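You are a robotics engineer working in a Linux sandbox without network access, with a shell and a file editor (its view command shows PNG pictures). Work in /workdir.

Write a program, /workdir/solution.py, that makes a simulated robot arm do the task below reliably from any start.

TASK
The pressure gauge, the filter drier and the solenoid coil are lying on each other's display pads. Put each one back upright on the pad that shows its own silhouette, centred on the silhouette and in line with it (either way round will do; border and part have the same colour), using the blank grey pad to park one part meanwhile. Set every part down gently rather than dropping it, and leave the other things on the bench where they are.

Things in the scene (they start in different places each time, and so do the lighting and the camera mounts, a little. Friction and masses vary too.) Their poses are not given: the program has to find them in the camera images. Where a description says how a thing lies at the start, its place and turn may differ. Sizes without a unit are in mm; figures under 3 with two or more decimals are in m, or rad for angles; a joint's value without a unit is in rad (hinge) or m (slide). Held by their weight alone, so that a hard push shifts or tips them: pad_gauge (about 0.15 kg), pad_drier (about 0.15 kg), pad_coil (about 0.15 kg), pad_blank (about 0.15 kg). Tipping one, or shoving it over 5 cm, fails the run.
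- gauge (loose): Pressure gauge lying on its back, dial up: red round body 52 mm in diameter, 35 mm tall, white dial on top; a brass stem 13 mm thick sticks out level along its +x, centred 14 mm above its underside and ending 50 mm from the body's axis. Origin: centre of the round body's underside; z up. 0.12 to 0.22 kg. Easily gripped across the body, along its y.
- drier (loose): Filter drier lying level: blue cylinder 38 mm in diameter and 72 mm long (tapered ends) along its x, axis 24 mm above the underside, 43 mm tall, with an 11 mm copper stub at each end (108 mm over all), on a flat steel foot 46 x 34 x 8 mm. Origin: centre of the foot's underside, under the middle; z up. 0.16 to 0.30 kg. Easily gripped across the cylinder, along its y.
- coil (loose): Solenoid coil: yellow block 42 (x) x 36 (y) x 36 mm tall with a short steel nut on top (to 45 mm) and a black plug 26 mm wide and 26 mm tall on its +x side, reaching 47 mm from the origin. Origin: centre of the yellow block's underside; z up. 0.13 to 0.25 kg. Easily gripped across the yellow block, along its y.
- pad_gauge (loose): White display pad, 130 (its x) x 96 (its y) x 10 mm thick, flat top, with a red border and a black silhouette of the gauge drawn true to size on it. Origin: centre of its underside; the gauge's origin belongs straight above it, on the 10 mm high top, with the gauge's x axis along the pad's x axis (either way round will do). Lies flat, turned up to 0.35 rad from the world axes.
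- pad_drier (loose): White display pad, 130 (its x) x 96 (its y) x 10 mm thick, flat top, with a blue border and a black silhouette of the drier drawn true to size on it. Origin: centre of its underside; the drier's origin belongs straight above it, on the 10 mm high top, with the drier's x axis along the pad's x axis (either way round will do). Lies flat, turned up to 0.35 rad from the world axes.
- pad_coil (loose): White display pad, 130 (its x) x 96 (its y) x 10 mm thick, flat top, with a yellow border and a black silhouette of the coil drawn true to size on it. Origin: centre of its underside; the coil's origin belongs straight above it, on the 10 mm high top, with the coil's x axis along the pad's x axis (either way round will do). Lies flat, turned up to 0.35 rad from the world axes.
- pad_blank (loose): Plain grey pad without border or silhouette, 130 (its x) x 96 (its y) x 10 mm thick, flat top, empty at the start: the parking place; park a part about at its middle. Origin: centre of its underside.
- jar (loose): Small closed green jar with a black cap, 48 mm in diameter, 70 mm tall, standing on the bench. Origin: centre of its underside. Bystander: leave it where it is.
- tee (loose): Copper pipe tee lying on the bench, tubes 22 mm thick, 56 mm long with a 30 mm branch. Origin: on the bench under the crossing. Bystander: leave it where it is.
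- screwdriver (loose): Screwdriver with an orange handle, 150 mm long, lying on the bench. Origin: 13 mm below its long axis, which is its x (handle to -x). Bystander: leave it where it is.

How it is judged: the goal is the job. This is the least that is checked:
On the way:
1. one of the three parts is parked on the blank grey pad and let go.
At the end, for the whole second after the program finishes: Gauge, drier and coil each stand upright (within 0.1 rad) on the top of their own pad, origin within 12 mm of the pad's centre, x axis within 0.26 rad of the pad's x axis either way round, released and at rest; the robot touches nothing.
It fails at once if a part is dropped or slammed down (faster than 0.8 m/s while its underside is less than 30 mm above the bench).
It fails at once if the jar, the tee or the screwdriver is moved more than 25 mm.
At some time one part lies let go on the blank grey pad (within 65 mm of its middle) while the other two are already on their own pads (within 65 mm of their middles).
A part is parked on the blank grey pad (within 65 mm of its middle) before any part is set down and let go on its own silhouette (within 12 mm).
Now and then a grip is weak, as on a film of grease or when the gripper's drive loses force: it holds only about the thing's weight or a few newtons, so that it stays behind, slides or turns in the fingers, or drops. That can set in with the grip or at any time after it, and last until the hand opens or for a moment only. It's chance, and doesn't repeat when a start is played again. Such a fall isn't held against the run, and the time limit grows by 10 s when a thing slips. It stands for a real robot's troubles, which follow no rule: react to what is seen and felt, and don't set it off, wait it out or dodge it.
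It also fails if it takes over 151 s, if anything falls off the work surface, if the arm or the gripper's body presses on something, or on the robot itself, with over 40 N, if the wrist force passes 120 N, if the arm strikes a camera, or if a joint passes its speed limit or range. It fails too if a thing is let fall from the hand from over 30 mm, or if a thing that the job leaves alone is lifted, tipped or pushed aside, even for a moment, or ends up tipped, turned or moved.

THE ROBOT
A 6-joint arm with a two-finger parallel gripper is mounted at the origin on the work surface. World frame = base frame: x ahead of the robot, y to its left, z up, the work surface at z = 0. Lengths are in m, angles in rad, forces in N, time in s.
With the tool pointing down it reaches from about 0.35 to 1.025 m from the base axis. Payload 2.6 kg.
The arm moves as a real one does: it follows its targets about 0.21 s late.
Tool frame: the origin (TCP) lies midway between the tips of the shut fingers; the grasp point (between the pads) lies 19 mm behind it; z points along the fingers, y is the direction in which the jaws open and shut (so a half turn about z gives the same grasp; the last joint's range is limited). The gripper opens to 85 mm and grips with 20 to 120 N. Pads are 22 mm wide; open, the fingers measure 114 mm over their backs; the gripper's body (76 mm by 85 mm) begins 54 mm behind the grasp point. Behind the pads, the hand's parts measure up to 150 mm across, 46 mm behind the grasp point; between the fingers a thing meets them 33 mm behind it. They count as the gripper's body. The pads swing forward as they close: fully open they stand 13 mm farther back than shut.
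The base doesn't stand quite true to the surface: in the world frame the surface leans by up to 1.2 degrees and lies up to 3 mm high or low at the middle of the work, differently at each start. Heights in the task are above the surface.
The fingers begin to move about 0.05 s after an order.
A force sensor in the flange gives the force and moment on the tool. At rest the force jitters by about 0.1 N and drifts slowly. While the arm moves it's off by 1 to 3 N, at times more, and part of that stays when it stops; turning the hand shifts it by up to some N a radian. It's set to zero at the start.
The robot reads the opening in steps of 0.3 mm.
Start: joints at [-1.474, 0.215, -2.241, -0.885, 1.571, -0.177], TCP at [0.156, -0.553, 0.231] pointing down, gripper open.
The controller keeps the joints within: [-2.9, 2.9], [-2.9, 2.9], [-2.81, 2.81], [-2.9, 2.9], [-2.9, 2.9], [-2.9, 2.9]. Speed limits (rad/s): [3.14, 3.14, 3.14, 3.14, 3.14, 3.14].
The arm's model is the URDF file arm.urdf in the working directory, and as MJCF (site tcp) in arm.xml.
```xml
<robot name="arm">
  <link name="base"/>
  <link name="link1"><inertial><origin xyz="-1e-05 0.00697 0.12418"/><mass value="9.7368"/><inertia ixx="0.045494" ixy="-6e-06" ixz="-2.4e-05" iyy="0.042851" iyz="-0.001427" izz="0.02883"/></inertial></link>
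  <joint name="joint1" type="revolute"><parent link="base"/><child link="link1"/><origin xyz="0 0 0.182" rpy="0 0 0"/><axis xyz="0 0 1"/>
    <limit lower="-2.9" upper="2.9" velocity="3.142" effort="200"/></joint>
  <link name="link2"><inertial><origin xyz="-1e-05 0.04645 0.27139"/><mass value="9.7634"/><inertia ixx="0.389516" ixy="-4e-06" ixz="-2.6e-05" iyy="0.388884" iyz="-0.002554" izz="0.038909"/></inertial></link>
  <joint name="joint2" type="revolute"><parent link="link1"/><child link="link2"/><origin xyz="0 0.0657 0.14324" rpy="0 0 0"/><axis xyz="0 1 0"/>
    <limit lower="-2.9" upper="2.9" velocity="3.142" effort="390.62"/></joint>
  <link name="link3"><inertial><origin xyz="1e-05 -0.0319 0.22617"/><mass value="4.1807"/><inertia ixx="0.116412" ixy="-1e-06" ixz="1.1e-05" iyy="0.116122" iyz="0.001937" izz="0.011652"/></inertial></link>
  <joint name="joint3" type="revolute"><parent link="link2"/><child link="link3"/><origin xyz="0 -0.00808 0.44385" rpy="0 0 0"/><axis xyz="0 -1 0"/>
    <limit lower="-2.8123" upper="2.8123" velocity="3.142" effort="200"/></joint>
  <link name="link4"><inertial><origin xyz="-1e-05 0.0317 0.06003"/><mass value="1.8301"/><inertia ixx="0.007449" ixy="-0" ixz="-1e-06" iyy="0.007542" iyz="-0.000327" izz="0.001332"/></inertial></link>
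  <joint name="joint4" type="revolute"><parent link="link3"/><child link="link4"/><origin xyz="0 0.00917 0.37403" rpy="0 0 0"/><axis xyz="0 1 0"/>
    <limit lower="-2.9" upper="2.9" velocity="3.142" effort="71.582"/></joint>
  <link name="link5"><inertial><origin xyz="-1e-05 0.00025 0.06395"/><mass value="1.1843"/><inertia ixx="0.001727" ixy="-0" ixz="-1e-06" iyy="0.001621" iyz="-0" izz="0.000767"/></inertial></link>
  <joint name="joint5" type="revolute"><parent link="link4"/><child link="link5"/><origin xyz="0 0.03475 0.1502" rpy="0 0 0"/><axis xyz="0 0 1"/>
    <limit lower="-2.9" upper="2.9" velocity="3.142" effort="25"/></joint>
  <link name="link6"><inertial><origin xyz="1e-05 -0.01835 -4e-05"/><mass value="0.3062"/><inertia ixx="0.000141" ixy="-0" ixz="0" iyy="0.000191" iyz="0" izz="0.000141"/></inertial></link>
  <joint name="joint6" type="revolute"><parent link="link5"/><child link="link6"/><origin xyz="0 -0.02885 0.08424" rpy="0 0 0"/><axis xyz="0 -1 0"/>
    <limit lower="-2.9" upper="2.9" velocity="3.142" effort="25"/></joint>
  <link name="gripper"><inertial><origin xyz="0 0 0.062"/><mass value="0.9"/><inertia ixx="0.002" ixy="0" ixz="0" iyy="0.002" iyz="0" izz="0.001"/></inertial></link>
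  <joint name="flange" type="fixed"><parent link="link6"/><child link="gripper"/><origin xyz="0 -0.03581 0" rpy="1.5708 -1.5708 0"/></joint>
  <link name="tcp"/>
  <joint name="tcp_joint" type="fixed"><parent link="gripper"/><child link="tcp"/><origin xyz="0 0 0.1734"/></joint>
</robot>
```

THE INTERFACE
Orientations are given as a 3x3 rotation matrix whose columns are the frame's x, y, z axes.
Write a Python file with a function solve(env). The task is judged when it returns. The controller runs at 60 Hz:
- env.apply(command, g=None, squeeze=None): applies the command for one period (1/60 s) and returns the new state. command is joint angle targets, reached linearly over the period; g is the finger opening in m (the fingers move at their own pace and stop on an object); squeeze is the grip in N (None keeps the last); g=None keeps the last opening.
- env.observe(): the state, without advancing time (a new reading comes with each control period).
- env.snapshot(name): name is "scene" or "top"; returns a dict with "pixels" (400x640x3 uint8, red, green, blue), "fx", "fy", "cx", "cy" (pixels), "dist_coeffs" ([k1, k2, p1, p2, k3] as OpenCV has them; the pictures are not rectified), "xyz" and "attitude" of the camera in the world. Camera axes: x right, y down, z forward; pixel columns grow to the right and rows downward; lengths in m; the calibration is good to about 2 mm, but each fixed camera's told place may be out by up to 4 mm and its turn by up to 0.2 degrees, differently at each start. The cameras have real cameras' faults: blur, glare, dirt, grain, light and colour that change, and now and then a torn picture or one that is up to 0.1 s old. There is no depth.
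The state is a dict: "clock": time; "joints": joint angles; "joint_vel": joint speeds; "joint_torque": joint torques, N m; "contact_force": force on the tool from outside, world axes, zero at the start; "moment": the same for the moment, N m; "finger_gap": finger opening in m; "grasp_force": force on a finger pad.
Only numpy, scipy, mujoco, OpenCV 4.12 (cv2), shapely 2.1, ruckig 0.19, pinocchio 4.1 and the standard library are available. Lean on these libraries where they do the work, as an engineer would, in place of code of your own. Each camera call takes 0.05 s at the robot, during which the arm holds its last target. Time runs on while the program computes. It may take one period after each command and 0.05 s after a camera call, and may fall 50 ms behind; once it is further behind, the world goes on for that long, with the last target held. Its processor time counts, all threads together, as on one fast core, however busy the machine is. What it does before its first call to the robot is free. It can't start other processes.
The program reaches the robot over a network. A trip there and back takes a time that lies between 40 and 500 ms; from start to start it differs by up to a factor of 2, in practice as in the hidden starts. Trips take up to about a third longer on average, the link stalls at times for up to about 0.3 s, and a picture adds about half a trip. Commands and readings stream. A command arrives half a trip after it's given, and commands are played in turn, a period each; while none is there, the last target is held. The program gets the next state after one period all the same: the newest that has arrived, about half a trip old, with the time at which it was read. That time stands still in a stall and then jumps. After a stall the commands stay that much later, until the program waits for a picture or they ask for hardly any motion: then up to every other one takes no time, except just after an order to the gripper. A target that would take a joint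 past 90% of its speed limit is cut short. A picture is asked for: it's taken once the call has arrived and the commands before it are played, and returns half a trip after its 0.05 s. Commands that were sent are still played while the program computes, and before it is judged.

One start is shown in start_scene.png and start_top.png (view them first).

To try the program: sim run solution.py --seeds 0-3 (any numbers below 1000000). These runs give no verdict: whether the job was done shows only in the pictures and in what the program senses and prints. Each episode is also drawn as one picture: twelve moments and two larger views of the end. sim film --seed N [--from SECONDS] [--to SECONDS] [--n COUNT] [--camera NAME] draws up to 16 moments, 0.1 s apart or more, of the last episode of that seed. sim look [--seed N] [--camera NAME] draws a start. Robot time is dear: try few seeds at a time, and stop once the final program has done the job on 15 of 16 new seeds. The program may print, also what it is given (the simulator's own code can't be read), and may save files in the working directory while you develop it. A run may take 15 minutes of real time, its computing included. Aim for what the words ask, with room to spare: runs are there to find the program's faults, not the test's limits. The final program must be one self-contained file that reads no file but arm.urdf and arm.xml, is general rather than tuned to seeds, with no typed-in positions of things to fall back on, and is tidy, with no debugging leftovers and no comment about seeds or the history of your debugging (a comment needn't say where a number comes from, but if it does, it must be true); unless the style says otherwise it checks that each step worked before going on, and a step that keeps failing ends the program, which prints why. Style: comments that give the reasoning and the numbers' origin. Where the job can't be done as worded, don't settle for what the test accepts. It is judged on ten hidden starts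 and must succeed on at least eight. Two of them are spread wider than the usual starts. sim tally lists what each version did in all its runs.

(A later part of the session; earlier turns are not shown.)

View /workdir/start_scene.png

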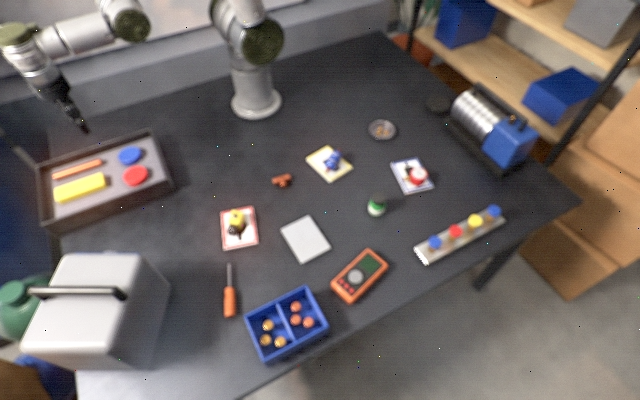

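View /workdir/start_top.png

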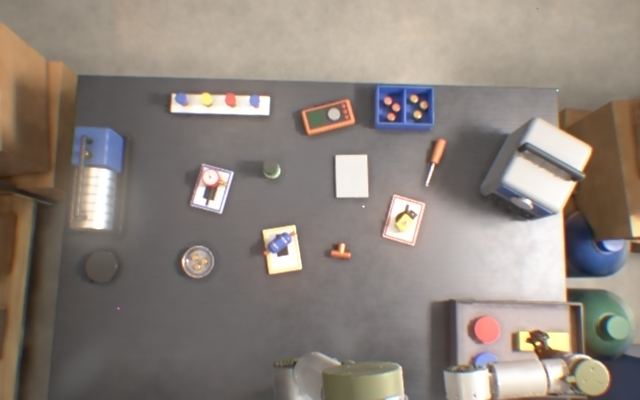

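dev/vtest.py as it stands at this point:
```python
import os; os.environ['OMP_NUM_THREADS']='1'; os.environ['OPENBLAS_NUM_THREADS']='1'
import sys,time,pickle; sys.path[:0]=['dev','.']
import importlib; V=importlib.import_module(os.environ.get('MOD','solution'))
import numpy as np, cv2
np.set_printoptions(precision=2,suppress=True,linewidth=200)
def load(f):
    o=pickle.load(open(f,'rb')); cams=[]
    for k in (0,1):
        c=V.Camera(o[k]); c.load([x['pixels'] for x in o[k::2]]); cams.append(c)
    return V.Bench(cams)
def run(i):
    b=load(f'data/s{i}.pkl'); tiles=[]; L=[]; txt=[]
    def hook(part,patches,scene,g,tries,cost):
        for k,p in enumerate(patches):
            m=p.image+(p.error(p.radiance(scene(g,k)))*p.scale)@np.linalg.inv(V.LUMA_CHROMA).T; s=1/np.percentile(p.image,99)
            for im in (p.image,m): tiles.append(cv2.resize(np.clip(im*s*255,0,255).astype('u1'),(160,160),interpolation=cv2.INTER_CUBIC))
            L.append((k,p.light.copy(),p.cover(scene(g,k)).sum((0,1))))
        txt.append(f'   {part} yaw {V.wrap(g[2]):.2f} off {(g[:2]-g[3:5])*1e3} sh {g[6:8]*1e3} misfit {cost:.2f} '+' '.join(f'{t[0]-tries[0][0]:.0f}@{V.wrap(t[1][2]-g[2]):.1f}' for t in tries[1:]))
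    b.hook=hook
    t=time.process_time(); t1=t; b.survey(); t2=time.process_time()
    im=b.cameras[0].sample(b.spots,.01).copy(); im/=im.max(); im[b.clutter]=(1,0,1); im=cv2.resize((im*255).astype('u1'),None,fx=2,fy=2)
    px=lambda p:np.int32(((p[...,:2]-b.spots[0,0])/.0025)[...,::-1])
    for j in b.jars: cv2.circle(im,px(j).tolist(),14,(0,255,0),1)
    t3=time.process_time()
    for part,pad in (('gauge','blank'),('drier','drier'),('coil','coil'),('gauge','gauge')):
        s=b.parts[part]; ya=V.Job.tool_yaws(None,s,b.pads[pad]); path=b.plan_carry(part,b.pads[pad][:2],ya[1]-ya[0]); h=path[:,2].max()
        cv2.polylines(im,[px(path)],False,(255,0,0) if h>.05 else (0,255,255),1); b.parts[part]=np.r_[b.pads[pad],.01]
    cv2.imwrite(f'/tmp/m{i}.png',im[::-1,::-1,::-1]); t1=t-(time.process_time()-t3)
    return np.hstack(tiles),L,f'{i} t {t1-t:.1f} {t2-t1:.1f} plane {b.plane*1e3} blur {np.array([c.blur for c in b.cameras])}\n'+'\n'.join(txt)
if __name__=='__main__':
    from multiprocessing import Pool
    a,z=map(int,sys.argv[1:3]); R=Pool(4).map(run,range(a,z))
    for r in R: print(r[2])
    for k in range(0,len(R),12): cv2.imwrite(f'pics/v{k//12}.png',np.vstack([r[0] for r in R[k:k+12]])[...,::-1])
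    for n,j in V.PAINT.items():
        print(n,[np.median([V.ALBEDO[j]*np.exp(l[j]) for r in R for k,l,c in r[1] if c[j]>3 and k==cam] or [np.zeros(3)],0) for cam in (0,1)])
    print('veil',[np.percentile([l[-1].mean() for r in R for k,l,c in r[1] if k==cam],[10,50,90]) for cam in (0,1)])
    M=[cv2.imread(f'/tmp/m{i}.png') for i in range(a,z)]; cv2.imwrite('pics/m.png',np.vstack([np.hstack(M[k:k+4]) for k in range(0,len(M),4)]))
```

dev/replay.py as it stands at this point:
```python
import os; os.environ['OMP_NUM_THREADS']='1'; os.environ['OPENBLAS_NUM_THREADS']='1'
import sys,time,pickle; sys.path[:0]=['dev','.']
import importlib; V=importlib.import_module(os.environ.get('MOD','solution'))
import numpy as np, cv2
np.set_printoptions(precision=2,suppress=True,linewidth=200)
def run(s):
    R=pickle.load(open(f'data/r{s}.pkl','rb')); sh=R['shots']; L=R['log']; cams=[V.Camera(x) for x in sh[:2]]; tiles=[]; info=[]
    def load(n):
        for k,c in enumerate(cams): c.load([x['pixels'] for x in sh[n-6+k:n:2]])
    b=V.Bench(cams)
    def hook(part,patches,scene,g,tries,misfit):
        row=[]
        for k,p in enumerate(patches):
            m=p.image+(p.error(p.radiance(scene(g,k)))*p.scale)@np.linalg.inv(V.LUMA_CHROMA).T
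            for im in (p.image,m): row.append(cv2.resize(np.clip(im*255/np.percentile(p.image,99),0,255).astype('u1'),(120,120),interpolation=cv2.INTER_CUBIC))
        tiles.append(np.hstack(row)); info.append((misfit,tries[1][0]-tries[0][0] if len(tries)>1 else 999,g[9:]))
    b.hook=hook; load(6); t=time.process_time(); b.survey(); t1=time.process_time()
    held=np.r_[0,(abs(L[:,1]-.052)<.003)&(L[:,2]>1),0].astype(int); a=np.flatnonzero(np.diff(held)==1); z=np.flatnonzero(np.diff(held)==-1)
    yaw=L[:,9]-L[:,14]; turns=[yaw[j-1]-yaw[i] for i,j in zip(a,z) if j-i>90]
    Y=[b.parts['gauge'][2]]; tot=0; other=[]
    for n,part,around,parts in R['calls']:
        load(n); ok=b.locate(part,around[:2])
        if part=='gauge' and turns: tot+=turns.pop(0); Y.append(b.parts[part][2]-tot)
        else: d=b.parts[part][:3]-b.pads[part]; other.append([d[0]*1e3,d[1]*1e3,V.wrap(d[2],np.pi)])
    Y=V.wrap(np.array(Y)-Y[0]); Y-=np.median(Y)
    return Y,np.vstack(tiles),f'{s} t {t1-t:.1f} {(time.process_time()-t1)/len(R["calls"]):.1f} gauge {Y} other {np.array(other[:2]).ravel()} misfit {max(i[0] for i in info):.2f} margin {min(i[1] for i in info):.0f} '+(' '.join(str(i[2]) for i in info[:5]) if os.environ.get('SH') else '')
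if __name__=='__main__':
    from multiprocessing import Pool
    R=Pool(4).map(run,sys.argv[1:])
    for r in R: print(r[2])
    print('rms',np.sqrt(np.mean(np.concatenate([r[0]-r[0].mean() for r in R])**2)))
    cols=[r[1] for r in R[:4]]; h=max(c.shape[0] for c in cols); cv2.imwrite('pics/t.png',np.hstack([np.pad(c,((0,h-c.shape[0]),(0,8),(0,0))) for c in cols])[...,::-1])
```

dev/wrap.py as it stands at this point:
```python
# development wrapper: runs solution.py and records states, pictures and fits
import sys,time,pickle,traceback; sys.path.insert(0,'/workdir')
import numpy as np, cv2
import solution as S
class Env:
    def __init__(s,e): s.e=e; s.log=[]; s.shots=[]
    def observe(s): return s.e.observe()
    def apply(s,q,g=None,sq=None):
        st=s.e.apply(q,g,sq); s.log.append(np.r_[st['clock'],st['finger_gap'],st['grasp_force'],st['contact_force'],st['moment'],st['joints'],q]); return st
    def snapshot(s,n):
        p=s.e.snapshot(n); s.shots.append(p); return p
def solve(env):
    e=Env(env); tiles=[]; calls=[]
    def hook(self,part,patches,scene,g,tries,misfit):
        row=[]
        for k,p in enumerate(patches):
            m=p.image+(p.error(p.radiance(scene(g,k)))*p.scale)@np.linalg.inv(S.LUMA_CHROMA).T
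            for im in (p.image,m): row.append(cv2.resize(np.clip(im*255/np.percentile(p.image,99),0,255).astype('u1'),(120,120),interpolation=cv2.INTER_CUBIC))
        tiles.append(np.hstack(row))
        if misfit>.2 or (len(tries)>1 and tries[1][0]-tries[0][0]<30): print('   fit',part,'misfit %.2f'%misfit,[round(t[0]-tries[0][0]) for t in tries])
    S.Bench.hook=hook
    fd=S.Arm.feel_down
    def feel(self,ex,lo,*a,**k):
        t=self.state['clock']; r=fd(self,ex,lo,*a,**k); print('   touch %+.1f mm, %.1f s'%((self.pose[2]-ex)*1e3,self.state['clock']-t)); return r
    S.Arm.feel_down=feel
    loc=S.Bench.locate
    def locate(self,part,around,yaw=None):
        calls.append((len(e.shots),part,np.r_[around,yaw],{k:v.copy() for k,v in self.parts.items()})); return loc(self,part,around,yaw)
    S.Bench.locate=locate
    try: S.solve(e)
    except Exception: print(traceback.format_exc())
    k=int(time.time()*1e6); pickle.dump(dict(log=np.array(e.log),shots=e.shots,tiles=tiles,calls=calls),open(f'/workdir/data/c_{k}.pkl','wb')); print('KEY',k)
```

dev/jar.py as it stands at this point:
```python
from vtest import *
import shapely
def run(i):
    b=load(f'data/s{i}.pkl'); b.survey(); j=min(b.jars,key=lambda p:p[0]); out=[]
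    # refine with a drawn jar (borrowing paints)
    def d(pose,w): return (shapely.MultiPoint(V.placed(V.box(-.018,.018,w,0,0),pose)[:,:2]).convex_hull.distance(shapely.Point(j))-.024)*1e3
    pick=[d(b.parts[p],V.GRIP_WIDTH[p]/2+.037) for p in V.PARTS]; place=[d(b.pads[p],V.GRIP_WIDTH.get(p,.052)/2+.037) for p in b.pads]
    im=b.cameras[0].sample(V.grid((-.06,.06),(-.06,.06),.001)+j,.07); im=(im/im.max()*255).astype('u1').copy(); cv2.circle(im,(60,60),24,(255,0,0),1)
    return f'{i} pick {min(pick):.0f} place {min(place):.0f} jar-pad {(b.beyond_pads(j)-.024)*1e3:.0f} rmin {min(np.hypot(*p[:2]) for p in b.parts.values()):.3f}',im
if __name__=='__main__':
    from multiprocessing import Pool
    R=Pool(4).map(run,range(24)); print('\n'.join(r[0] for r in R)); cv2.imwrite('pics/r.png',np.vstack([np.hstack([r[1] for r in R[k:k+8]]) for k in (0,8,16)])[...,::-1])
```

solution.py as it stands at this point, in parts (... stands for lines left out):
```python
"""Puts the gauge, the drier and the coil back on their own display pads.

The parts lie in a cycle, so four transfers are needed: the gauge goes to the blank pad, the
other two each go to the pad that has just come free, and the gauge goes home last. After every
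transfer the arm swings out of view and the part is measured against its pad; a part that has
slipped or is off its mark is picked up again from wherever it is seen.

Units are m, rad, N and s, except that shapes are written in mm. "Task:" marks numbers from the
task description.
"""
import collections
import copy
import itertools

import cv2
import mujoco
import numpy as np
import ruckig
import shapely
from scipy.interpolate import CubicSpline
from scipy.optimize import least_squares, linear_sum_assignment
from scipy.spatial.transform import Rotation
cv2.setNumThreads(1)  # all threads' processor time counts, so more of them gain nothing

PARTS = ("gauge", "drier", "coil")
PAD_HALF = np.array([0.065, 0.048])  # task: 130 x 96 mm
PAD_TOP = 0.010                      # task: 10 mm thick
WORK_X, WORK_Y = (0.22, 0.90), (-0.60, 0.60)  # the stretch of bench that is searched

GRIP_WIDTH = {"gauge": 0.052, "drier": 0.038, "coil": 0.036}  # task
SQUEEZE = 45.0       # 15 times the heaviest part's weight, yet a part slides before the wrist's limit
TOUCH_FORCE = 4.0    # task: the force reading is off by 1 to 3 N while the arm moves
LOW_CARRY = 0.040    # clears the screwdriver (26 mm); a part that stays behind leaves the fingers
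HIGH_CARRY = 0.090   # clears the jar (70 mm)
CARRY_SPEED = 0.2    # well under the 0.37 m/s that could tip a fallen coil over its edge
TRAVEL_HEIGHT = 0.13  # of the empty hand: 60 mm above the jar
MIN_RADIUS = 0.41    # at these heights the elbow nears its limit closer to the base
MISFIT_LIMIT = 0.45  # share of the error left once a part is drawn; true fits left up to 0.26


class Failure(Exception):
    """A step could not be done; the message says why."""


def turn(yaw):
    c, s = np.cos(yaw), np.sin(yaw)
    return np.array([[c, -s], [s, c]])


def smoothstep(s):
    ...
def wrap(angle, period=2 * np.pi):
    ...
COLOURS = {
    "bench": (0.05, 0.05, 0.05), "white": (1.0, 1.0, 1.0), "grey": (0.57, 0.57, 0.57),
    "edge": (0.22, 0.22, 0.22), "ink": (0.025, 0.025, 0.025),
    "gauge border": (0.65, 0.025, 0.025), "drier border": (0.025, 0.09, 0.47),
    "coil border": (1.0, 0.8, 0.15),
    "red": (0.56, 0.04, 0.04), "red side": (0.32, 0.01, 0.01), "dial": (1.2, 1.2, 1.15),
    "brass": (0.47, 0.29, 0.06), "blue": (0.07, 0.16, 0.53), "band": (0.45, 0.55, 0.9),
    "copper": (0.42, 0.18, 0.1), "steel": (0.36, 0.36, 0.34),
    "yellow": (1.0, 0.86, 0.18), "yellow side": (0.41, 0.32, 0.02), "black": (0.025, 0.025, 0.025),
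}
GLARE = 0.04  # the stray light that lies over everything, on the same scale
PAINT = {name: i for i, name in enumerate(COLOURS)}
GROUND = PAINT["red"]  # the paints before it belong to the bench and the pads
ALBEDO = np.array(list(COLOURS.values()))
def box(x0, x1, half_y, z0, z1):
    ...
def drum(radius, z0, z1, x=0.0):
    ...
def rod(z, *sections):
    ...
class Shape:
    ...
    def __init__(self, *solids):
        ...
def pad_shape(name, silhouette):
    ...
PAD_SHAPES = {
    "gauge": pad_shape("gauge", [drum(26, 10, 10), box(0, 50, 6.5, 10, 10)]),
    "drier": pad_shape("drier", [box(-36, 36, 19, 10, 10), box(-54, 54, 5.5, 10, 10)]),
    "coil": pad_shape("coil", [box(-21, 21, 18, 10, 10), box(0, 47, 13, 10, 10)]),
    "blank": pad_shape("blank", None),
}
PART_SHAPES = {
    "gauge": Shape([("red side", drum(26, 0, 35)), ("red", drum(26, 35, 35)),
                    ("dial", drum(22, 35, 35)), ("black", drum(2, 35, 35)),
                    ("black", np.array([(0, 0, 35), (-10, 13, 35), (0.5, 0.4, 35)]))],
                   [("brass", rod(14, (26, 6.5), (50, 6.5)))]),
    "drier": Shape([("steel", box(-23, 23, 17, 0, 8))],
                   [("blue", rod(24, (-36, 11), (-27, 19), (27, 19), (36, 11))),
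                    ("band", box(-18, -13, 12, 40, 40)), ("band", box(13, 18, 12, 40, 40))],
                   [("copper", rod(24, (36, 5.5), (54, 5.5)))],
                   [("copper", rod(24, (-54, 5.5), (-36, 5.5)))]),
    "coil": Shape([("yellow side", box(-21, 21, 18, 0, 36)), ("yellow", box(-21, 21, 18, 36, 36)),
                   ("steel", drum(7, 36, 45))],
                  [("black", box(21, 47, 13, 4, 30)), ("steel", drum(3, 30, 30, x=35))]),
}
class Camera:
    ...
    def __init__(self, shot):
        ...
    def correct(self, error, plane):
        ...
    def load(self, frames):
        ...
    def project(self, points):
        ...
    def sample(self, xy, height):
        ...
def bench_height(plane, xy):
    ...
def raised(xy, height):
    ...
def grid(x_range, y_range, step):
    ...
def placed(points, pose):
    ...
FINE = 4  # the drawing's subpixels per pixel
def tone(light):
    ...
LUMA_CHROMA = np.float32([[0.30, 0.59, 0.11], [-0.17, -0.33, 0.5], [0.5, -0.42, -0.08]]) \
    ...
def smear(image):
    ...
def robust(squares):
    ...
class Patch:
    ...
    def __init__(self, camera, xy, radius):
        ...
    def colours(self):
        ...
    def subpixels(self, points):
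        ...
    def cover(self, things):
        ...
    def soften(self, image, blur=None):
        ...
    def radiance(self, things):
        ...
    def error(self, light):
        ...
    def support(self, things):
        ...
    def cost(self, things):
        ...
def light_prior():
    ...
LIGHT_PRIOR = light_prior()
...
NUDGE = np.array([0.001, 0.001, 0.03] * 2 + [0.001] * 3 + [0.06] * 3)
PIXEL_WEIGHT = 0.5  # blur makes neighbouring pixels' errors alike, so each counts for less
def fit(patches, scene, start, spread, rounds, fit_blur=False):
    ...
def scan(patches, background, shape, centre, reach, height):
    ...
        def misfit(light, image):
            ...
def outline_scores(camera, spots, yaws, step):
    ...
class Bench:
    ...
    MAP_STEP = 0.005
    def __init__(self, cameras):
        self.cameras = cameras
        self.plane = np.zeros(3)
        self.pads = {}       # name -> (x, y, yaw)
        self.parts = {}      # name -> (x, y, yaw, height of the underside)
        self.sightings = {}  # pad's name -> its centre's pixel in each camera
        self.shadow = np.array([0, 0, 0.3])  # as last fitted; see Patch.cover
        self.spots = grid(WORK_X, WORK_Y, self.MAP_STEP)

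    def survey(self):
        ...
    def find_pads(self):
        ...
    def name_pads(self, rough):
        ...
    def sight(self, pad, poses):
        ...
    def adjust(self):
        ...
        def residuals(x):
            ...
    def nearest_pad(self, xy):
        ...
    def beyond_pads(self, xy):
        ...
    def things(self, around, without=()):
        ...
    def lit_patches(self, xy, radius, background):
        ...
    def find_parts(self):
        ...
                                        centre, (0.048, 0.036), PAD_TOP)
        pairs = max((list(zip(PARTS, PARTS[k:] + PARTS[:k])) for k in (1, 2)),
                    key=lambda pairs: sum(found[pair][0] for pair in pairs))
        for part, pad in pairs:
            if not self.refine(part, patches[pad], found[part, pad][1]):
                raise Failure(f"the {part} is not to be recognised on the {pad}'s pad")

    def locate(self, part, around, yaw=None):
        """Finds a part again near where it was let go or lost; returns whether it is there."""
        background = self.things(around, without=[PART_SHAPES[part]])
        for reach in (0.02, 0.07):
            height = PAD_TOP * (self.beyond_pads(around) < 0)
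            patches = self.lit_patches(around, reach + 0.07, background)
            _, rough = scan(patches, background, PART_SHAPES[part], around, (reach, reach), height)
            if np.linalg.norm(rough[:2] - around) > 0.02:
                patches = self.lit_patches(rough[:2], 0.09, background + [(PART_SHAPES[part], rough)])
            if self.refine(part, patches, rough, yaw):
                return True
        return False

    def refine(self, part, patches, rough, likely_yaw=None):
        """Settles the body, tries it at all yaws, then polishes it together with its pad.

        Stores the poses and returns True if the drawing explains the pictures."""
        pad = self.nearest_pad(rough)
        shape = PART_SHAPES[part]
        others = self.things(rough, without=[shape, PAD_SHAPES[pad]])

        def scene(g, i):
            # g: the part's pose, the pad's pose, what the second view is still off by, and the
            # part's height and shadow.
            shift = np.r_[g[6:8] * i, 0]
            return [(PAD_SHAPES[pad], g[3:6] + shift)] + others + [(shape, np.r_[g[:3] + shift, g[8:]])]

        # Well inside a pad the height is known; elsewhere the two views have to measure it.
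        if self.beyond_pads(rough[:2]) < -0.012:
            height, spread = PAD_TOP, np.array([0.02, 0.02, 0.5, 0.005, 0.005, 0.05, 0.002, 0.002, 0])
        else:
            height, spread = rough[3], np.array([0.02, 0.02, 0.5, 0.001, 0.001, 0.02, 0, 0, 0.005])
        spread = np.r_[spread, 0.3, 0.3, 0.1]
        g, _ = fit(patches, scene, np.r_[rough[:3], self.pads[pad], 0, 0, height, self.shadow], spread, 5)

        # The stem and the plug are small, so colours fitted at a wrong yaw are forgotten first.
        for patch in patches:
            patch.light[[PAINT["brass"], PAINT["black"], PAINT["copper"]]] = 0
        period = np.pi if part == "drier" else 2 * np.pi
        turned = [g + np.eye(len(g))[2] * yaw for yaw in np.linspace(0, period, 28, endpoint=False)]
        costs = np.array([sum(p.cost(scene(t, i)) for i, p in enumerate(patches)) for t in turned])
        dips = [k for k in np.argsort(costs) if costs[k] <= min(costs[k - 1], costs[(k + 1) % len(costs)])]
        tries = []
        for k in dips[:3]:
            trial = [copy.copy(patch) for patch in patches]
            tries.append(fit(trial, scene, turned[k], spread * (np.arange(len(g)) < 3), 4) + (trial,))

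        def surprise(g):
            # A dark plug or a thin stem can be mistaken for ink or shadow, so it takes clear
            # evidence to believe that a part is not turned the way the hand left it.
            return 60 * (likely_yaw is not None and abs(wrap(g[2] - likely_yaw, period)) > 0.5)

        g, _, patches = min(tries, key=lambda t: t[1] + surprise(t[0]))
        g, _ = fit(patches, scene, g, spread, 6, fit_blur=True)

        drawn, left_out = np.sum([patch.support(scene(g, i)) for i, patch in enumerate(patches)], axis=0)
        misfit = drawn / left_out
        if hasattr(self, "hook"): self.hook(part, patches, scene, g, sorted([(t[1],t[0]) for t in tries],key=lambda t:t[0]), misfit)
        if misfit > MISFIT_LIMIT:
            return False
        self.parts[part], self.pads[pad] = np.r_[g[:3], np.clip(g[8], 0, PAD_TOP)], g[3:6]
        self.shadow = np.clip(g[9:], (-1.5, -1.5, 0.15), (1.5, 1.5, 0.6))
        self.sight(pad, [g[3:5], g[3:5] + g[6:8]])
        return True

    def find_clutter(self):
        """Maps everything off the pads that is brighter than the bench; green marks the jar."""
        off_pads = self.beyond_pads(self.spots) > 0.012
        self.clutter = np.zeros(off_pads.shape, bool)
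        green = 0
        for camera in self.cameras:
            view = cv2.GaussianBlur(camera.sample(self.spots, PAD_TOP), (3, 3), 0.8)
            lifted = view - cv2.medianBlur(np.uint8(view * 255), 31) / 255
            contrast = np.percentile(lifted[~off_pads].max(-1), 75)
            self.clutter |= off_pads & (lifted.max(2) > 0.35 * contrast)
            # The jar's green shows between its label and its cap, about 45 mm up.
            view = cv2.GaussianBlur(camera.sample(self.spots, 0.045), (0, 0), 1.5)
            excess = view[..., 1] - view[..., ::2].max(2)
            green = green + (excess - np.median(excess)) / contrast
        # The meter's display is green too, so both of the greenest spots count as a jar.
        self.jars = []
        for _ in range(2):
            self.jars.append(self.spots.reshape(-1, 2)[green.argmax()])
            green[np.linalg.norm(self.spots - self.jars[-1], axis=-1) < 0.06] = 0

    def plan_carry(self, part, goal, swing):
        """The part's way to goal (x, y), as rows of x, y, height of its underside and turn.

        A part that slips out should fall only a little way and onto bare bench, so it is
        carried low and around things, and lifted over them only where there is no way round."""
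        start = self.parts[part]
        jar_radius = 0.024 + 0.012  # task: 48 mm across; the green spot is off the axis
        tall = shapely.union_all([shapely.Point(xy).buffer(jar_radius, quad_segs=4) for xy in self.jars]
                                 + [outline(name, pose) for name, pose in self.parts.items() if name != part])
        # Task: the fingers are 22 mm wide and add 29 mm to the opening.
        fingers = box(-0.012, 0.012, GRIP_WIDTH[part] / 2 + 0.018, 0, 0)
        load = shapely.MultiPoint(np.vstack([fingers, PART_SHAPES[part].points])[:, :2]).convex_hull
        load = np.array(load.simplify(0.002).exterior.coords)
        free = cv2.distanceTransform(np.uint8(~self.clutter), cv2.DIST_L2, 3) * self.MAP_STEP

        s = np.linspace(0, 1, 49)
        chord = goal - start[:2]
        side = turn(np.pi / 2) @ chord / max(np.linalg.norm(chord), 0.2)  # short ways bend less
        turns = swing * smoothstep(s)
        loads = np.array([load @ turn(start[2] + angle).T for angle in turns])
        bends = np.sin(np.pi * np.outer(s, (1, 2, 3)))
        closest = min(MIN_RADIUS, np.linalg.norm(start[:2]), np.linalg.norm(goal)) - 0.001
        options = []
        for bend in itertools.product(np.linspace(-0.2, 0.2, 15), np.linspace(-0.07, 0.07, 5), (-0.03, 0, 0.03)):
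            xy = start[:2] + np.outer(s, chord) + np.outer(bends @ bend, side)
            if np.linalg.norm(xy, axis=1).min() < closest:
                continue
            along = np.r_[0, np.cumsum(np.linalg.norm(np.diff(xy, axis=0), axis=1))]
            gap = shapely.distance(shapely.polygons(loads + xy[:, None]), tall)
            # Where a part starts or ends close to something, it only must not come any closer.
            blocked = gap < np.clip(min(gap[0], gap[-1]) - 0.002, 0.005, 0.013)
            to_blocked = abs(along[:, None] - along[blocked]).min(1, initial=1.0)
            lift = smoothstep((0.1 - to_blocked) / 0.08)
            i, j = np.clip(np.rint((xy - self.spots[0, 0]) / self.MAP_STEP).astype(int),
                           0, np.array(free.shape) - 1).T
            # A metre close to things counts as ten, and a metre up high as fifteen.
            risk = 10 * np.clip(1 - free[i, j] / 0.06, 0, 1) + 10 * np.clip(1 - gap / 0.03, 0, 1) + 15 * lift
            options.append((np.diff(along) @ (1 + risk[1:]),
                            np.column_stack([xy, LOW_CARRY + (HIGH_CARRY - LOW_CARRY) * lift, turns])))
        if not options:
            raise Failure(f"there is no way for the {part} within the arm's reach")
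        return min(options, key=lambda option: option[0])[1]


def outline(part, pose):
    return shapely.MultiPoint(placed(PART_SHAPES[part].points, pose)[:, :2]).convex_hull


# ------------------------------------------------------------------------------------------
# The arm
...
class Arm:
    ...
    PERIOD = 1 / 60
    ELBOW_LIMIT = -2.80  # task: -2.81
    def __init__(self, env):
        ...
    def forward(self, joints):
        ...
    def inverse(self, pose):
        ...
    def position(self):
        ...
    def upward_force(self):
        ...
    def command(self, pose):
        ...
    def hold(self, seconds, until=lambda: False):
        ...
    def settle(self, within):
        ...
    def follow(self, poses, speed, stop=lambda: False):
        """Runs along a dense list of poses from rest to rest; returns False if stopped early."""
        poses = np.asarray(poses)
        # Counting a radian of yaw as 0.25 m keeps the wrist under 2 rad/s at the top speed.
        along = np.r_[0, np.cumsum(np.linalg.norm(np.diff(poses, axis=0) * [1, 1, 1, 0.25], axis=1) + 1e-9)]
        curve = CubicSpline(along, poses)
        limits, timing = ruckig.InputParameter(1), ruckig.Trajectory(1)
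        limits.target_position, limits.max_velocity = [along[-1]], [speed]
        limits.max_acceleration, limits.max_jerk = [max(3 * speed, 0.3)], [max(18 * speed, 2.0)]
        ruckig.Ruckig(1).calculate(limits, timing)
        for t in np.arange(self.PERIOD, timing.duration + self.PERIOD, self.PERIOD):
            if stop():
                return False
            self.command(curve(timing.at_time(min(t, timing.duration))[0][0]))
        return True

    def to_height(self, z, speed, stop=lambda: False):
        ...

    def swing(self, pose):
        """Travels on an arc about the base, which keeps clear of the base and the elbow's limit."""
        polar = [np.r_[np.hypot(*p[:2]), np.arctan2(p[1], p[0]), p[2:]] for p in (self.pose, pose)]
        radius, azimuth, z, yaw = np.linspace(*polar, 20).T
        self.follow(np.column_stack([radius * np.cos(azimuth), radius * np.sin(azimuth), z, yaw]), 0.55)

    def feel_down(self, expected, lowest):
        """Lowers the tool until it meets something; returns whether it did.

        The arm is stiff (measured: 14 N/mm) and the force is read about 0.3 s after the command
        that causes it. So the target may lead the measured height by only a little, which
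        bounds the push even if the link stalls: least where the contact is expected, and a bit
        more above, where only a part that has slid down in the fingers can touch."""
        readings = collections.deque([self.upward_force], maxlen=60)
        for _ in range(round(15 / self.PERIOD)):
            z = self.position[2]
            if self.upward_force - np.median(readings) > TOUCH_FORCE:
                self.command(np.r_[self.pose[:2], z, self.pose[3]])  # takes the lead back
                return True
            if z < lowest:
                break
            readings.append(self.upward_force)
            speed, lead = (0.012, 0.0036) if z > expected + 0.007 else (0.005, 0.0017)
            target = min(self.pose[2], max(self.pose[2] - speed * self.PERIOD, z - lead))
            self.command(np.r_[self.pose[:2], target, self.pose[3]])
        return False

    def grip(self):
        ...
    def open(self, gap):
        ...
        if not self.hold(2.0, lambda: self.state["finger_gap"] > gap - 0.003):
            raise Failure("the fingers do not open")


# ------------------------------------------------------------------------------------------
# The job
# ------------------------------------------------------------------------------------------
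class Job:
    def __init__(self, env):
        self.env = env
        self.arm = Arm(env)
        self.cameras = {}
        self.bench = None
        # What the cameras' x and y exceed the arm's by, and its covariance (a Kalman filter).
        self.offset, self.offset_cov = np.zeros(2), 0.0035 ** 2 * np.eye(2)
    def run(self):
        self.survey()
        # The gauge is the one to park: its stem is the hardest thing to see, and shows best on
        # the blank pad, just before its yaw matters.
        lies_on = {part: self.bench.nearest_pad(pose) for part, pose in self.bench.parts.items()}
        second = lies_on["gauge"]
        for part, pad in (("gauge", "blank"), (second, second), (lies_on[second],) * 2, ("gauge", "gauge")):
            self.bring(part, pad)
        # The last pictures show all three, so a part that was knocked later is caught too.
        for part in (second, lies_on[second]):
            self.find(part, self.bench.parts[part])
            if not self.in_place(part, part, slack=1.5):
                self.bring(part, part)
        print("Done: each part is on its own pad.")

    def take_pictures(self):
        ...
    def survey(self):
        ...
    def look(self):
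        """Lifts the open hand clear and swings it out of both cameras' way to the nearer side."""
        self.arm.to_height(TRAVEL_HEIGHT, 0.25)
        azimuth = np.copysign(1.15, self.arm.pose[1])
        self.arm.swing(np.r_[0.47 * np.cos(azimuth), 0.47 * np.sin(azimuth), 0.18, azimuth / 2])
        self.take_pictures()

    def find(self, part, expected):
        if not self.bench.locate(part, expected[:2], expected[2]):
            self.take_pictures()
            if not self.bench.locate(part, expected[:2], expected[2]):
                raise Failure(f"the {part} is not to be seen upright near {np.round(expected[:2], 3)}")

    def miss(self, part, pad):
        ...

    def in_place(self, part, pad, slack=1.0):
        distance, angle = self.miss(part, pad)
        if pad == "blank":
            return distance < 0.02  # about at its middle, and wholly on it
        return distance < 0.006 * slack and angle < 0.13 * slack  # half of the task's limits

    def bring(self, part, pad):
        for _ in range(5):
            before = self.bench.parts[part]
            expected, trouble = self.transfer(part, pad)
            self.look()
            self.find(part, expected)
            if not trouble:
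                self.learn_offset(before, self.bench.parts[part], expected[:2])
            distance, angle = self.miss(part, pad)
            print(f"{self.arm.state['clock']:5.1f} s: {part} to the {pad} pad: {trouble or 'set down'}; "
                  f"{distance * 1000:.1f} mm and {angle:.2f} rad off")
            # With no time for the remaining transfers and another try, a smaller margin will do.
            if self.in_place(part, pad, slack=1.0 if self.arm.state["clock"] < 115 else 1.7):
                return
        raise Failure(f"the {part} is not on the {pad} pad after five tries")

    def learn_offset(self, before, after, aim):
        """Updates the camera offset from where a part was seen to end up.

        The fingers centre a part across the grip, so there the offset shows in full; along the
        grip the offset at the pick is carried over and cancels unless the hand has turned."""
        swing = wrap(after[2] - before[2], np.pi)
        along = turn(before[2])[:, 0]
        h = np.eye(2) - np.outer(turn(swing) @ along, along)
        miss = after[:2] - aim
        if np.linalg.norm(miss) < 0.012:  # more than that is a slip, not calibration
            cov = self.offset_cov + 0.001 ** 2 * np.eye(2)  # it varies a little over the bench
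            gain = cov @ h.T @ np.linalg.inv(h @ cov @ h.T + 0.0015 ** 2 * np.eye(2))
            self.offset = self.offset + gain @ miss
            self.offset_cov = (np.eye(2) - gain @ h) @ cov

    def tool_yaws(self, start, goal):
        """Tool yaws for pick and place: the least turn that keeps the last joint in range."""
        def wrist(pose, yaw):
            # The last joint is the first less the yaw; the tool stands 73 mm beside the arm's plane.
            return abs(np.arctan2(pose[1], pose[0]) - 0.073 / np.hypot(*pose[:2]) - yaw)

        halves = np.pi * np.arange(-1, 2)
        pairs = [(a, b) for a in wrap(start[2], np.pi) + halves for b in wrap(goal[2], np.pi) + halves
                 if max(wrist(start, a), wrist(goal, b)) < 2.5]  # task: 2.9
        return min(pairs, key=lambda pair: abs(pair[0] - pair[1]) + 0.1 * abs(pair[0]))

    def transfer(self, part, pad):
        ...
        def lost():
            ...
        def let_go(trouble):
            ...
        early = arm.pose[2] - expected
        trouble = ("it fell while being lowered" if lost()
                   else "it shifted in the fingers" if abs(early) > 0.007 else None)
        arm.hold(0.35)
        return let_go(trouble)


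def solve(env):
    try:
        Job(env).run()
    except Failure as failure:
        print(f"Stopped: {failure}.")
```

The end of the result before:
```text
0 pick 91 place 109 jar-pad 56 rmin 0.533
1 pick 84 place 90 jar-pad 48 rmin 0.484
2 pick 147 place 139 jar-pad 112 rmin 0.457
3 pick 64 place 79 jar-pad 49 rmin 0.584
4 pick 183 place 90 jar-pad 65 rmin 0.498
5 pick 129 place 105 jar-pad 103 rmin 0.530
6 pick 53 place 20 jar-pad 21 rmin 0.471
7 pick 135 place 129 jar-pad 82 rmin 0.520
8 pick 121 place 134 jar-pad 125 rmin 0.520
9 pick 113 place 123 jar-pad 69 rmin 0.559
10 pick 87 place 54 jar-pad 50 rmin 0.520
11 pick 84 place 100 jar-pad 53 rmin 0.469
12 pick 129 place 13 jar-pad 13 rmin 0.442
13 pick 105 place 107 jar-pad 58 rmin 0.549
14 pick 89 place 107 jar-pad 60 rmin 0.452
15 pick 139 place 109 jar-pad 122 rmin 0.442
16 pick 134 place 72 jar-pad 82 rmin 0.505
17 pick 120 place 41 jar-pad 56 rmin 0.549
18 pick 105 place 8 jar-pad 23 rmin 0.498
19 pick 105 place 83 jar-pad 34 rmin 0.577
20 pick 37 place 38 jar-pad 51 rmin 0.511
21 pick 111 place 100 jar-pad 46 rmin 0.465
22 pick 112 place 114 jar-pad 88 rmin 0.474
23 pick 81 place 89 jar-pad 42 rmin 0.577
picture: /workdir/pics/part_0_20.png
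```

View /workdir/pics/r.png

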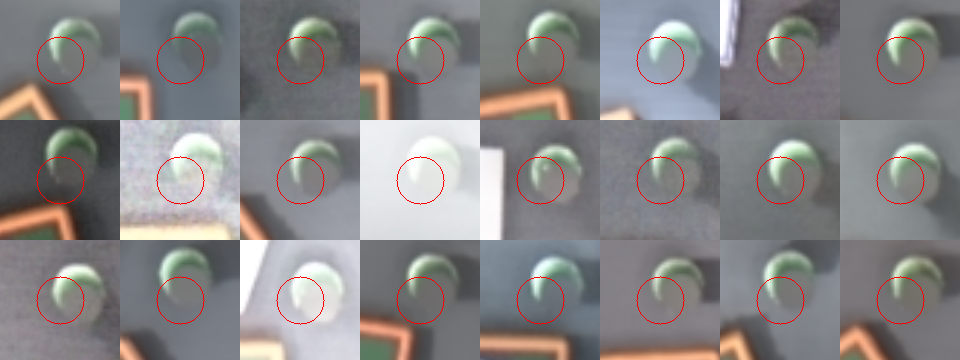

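```bash
cd /workdir; python - <<'E'
s=open('solution.py').read()
def rep(a,b):
    global s
    assert s.count(a)==1,(s.count(a),a); s=s.replace(a,b)
def between(a,b,new):
    global s
    i=s.index(a); j=s.index(b,i); s=s[:i]+new+s[j:]
between("GRIP_WIDTH =","\n\nclass Failure",'''GRIP_WIDTH = {"gauge": 0.052, "drier": 0.038, "coil": 0.036}  # task
SQUEEZE = 45.0        # 15 times the heaviest part's weight
TOUCH_FORCE = 4.0     # task: the force reading is off by 1 to 3 N while the arm moves
# Heights of a carried part's underside above the bench.
LOW_CARRY = 0.040     # clears the screwdriver (26 mm); a part that stays behind leaves the fingers
HIGH_CARRY = 0.090    # clears the jar (70 mm)
CARRY_SPEED = 0.2     # to tip, a fallen coil's centre must rise about 7 mm, which takes 0.37 m/s
TRAVEL_HEIGHT = 0.13  # of the empty hand: 60 mm above the jar
MIN_RADIUS = 0.41     # closer to the base the elbow nears its limit at these heights
TIME_LIMIT = 151.0    # task
TRANSFER_TIME = 19.0  # measured: a transfer with its check takes 16 to 20 s
''')
rep('"Task:" marks numbers from the\ntask description.','"Task" marks numbers from the\ntask description.')
between("    def locate(self","    def refine(",'''    def locate(self, part, around, reach, likely_yaw):
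        """Looks for a part within reach of a point; returns whether it is there."""
        shape = PART_SHAPES[part]
        background = self.things(around, without=[shape])
        height = PAD_TOP * (self.beyond_pads(around) < 0)
        patches = self.lit_patches(around, reach + 0.07, background)
        _, rough = scan(patches, background, shape, around, (reach, reach), height)
        if reach > 0.02:  # the fine fit wants a small patch with the part in its middle
            patches = self.lit_patches(rough[:2], 0.09, background + [(shape, rough)])
        return self.refine(part, patches, rough, likely_yaw)

''')
rep('''        if misfit > MISFIT_LIMIT:
''','''        if misfit > 0.45:  # measured: about 0.2 at most for a correct fit, over 0.5 for a false one
''')
between("    def find_clutter","    def plan_carry",'''    def find_clutter(self):
        """Maps everything off the pads that is brighter than the bench, and finds the jar."""
        off_pads = self.beyond_pads(self.spots) > 0.012
        clutter = np.zeros(off_pads.shape, bool)
        for camera in self.cameras:
            view = cv2.GaussianBlur(camera.sample(self.spots, PAD_TOP), (3, 3), 0.8)
            brighter = (view - cv2.medianBlur(np.uint8(view * 255), 31) / 255).max(2)
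            clutter |= off_pads & (brighter > 0.35 * np.percentile(brighter[~off_pads], 75))
        self.room = cv2.distanceTransform(np.uint8(~clutter), cv2.DIST_L2, 3) * self.MAP_STEP

        # From above the jar's cap is as dark as the bench, but the oblique camera sees its green
        # side: about 45 mm up and, as measured, 15 mm nearer than its axis. The meter's display
        # is green too, so both of the greenest spots are treated as a jar.
        oblique = self.cameras[1]
        view = cv2.GaussianBlur(oblique.sample(self.spots, 0.045), (0, 0), 1.5)
        green = view[..., 1] - view[..., ::2].max(2)
        for _ in range(2):
            spot = self.spots.reshape(-1, 2)[green.argmax()]
            green[np.linalg.norm(self.spots - spot, axis=-1) < 0.06] = -1
            away = spot - oblique.xyz[:2]
            self.jars.append(spot + 0.015 * away / np.linalg.norm(away))

    def room_at(self, xy):
        """The distance from each of some points to the nearest clutter."""
        index = np.rint((xy - self.spots[0, 0]) / self.MAP_STEP).astype(int)
        return self.room[tuple(np.clip(index, 0, np.array(self.room.shape) - 1).T)]

    def tall_things(self, but):
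        """The outline of all that a low carry cannot pass over: the jar and the other parts."""
        jar_radius = 0.024 + 0.010  # task: 48 mm across; the rest allows for error in its place
        return shapely.union_all(
            [shapely.Point(xy).buffer(jar_radius, quad_segs=4) for xy in self.jars]
            + [outline(PART_SHAPES[name].points, pose) for name, pose in self.parts.items() if name != but])

    def cramped(self, part):
        """Whether something stands close to where the open fingers go down beside a part."""
        pose, fingers = self.parts[part], finger_corners(GRIP_WIDTH[part])
        return (outline(fingers, pose).distance(self.tall_things(but=part)) < 0.02
                or self.room_at(placed(fingers, pose)[:, :2]).min() < 0.015)

''')
between("        jar_radius = 0.024 + 0.012","\n        s = np.linspace(0, 1, 49)",'''        tall = self.tall_things(but=part)
        load = outline(np.vstack([finger_corners(GRIP_WIDTH[part]), PART_SHAPES[part].points]), np.zeros(3))
        load = np.array(load.simplify(0.002).exterior.coords)
''')
between("            i, j = np.clip(np.rint((xy - self.spots","            options.append",'''            # A metre close to things counts as ten more, and a metre up high as fifteen more.
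            risk = (10 * np.clip(1 - self.room_at(xy) / 0.06, 0, 1)
                    + 10 * np.clip(1 - gap / 0.03, 0, 1) + 15 * lift)
''')
between("def outline(part","\n\n# -----",'''def outline(points, pose):
    return shapely.MultiPoint(placed(points, pose)[:, :2]).convex_hull


def finger_corners(opening):
    """The fingers from above. Task: 22 mm wide, 29 mm more than the opening over their backs."""
    return box(-0.011, 0.011, (opening + 0.029) / 2, 0, 0)
''')
rep("        self.shadow = np.array([0, 0, 0.3])","        self.jars = []       # (x, y) of what may be the jar\n        self.room = None     # at each of the spots, the distance to the nearest clutter\n        self.shadow = np.array([0, 0, 0.3])")
rep("        self.cameras = cameras\n","        self.cameras = cameras  # the top one, then the oblique one\n")
rep("keeps the wrist under 2 rad/s at the top speed","holds the turning to 2.2 rad/s at the top speed")
between("    def feel_down","    def grip(",'''    def feel_down(self, expected, stop):
        """Lowers the tool until it meets something near the height expected; returns whether it did.

        The arm is stiff (measured: 14 N/mm) and the force is read about 0.3 s after the command
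        that causes it. So the target may lead the measured height by only a little, which
        bounds the push even if the link stalls: least where the contact is expected, and a bit
        more above, where only a part that has slid down in the fingers can touch."""
        readings = [self.upward_force]
        for _ in range(round(15 / self.PERIOD)):
            z, rest = self.position[2], np.median(readings)
            if stop() or z < expected - 0.025:
                break
            if self.upward_force - rest > TOUCH_FORCE:
                self.halt()
                self.hold(0.35)
                if self.upward_force - rest > TOUCH_FORCE / 2:  # a jolt would have passed by now
                    return True
                continue
            readings.append(self.upward_force)
            speed, lead = (0.012, 0.0036) if z > expected + 0.007 else (0.005, 0.0017)
            target = min(self.pose[2], max(self.pose[2] - speed * self.PERIOD, z - lead))
            self.command(np.r_[self.pose[:2], target, self.pose[3]])
        return False

    def halt(self):
        """Ends a descent at the height reached, taking back what the target had run ahead."""
        self.command(np.r_[self.pose[:2], self.position[2], self.pose[3]])

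''')
between("        for part, pad in ((\"gauge\", \"blank\")","        print(\"Done",'''        third = lies_on[second]
        moves = (("gauge", "blank"), (second, second), (third, third), ("gauge", "gauge"))
        for done, (part, pad) in enumerate(moves, 1):
            self.bring(part, pad, moves_after=len(moves) - done)
        # The last pictures show all three, so a part that was knocked later is caught too. The
        # slack keeps mere noise in the fit from undoing a placing that has passed its check.
        for part in (second, third):
            self.find(part, self.bench.parts[part])
            if not self.in_place(part, part, slack=1.7):
                self.bring(part, part, moves_after=0)
''')
between("    def find(self","    def miss(",'''    def find(self, part, expected, lost_on=None):
        """Measures a part expected at (x, y, yaw), or lost on a path that leads there."""
        searches = [(expected[:2], 0.07)]
        if lost_on is None:
            searches.insert(0, (expected[:2], 0.02))
        else:
            # The fingers take a moment to close on nothing, so it may lie further back.
            for xy in lost_on[np.linalg.norm(lost_on - expected[:2], axis=1).argmin()::-1]:
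                if np.linalg.norm(xy - searches[-1][0]) > 0.08:
                    searches.append((xy, 0.07))
        for _ in range(2):
            if any(self.bench.locate(part, xy, reach, expected[2]) for xy, reach in searches):
                return
            self.take_pictures()
        raise Failure(f"the {part} is not to be seen upright near {np.round(expected[:2], 3)}")

''')
between("    def bring(","    def learn_offset",'''    def bring(self, part, pad, moves_after):
        """Transfers a part until the cameras see it in place."""
        for _ in range(5):
            before, goal = self.bench.parts[part], self.bench.pads[pad]
            pick_yaw, place_yaw = tool_yaws(before, goal)
            path = self.bench.plan_carry(part, goal[:2], place_yaw - pick_yaw)
            trouble = self.transfer(part, path, pick_yaw)
            expected = np.r_[self.arm.position[:2] + self.offset, before[2] + self.arm.pose[3] - pick_yaw]
            self.look()
            self.find(part, expected, lost_on=path[:, :2] if trouble else None)
            if not trouble:
                self.learn_offset(before, self.bench.parts[part], expected[:2])
            clock = self.arm.state["clock"]
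            distance, angle = self.miss(part, pad)
            print(f"{clock:5.1f} s: {part} to the {pad} pad: {trouble or 'set down'}; "
                  f"{distance * 1000:.1f} mm and {angle:.2f} rad off")
            # When another try would not fit in the time, a smaller margin has to do.
            hurried = clock + (moves_after + 1.5) * TRANSFER_TIME > TIME_LIMIT
            if self.in_place(part, pad, slack=1.7 if hurried else 1.0):
                return
        raise Failure(f"the {part} is not on the {pad} pad after five tries")

''')
between("    def tool_yaws","def solve(",'''    def transfer(self, part, path, pick_yaw):
        """One pick and place, which ends with the hand open. Returns what went wrong, or None."""
        arm, width, underside = self.arm, GRIP_WIDTH[part], self.bench.parts[part][3]
        ground = bench_height(self.bench.plane, path[:, :2])
        # Low on the part, for a long grip; but clear of a pad that may lie beside a fallen part.
        tool_height = max(underside + 0.007, PAD_TOP + 0.005)
        hold = tool_height - underside
        route = np.column_stack([path[:, :2] - self.offset, ground + path[:, 2] + hold, pick_yaw + path[:, 3]])

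        def lost():
            return abs(arm.state["finger_gap"] - width) > 0.008

        def let_go(trouble):
            arm.open(min(max(width, arm.state["finger_gap"]) + 0.016, 0.085))  # task: opens to 85 mm
            return trouble

        # 13 mm a side is well above the cameras' error. In a tight spot the fingers get less, and
        # there or off the pads they go down slowly enough to stop if they meet something.
        cramped = self.bench.cramped(part)
        arm.opening = width + (0.018 if cramped else 0.026)
        arm.swing(np.r_[route[0, :2], TRAVEL_HEIGHT, pick_yaw])
        arm.to_height(ground[0] + underside + 0.055, 0.2)  # just above the tallest part's 45 mm
        arm.settle(0.002)
        rest = arm.upward_force
        if not arm.to_height(ground[0] + tool_height, 0.012 if cramped or underside < PAD_TOP else 0.04,
                             stop=lambda: arm.upward_force - rest > 2 * TOUCH_FORCE):
            arm.halt()
            return "the fingers met something"
        arm.settle(0.001)
        arm.grip()
        if not lost() and arm.state["grasp_force"] < 0.7 * SQUEEZE:
            print(f"The grip on the {part} is weak; gripping again.")
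            let_go(None)
            arm.grip()
        if lost():
            return let_go(f"the fingers closed to {arm.state['finger_gap'] * 1000:.0f} mm")

        arm.to_height(route[0, 2], 0.08)
        arm.settle(0.002)
        if arm.hold(0.2, until=lost):
            return let_go("it stayed behind")
        if not arm.follow(route, CARRY_SPEED, stop=lost):
            return let_go("it fell on the way")

        arm.to_height(ground[-1] + LOW_CARRY + hold, 0.05)
        arm.settle(0.001)
        expected = ground[-1] + PAD_TOP + hold
        touched = arm.feel_down(expected, stop=lost)
        if lost():
            return let_go("it fell on arrival")
        if not touched:
            raise Failure(f"no surface was felt under the {part}")
        # Measured: the bench plane foretells the contact to about 5 mm.
        return let_go("it shifted in the fingers" if abs(arm.pose[2] - expected) > 0.007 else None)


''')
rep("class Job:\n",'''def tool_yaws(start, goal):
    """Tool yaws for pick and place: the least turn that keeps the last joint in range."""
    def last_joint(pose, yaw):
        # It is the first joint less the yaw; in arm.xml the tool is 73 mm beside the arm's plane.
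        return np.arctan2(pose[1], pose[0]) - 0.073 / np.hypot(*pose[:2]) - yaw

    halves = np.pi * np.arange(-1, 2)
    pairs = [(a, b) for a in wrap(start[2], np.pi) + halves for b in wrap(goal[2], np.pi) + halves
             if max(abs(last_joint(start, a)), abs(last_joint(goal, b))) < 2.5]  # task: 2.9
    return min(pairs, key=lambda pair: abs(pair[0] - pair[1]) + 0.1 * abs(pair[0]))


class Job:
''')
rep("import collections\n","")
open('solution.py','w').write(s)
for f in ('wrap','vtest','replay'):
    t=open(f'dev/{f}.py').read()
    t=t.replace("V.Job.tool_yaws(None,","V.tool_yaws(").replace("im[b.clutter]","im[b.room==0]").replace("b.locate(part,around[:2])","b.locate(part,around[:2],.02,None)")
    t=t.replace("def locate(self,part,around,yaw=None)","def locate(self,part,around,reach,yaw)").replace("loc(self,part,around,yaw)","loc(self,part,around,reach,yaw)").replace("def feel(self,ex,lo,*a,**k)","def feel(self,ex,*a,**k)").replace("fd(self,ex,lo,","fd(self,ex,")
    open(f'dev/{f}.py','w').write(t)
t=open('dev/jar.py').read()
t=t.replace("return f'{i} pick","""sc=[V.outline_scores(c,b.spots,np.linspace(-.5,.5,11),.005) for c in b.cameras]; both=sum(cv2.dilate(x.max(0),np.ones((5,5))) for x in sc); pk=[]
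    for _ in range(5): pk.append(both.max()); both[np.linalg.norm(b.spots-b.spots.reshape(-1,2)[both.argmax()],axis=-1)<.09]=0
    return f'{i} {np.array(pk[3:])} cramped {[int(b.cramped(p)) for p in V.PARTS]} pick""")
open('dev/jar.py','w').write(t)
E
python dev/jar.py
```

View /workdir/pics/r.png

```text
0 [1.62 0.42] cramped [0, 0, 0] pick 78 place 100 jar-pad 50 rmin 0.533
1 [1.01 0.36] cramped [0, 0, 0] pick 81 place 78 jar-pad 47 rmin 0.484
2 [1.56 0.4 ] cramped [0, 0, 0] pick 152 place 147 jar-pad 103 rmin 0.457
3 [1.32 0.45] cramped [0, 0, 0] pick 60 place 64 jar-pad 44 rmin 0.584
4 [1.58 0.45] cramped [0, 0, 0] pick 173 place 90 jar-pad 73 rmin 0.498
5 [1.69 0.34] cramped [0, 0, 0] pick 137 place 109 jar-pad 99 rmin 0.530
6 [1.54 0.53] cramped [0, 0, 0] pick 69 place 33 jar-pad 37 rmin 0.471
7 [1.83 0.4 ] cramped [0, 0, 0] pick 127 place 126 jar-pad 79 rmin 0.520
8 [1.55 0.42] cramped [0, 0, 0] pick 120 place 124 jar-pad 117 rmin 0.520
9 [1.48 0.5 ] cramped [0, 0, 0] pick 118 place 123 jar-pad 81 rmin 0.559
10 [1.59 0.53] cramped [0, 0, 0] pick 84 place 40 jar-pad 49 rmin 0.520
11 [1.42 0.58] cramped [0, 0, 0] pick 74 place 90 jar-pad 43 rmin 0.469
12 [1.72 0.41] cramped [0, 0, 0] pick 119 place 21 jar-pad 23 rmin 0.442
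13 [1.44 0.38] cramped [0, 0, 0] pick 104 place 96 jar-pad 49 rmin 0.549
14 [1.66 0.35] cramped [0, 0, 0] pick 91 place 104 jar-pad 57 rmin 0.452
15 [1.21 0.4 ] cramped [0, 0, 0] pick 146 place 99 jar-pad 113 rmin 0.442
16 [1.62 0.29] cramped [0, 0, 0] pick 136 place 86 jar-pad 78 rmin 0.505
17 [1.58 0.54] cramped [0, 0, 0] pick 109 place 47 jar-pad 52 rmin 0.549
18 [1.73 0.37] cramped [0, 0, 0] pick 101 place 21 jar-pad 33 rmin 0.498
19 [1.6  0.32] cramped [0, 0, 0] pick 91 place 71 jar-pad 22 rmin 0.577
20 [1.37 0.62] cramped [0, 0, 0] pick 21 place 22 jar-pad 36 rmin 0.511
21 [1.35 0.46] cramped [0, 0, 1] pick 102 place 89 jar-pad 37 rmin 0.465
22 [1.49 0.32] cramped [0, 0, 0] pick 121 place 110 jar-pad 103 rmin 0.474
23 [1.61 0.42] cramped [0, 0, 0] pick 79 place 78 jar-pad 31 rmin 0.577
```

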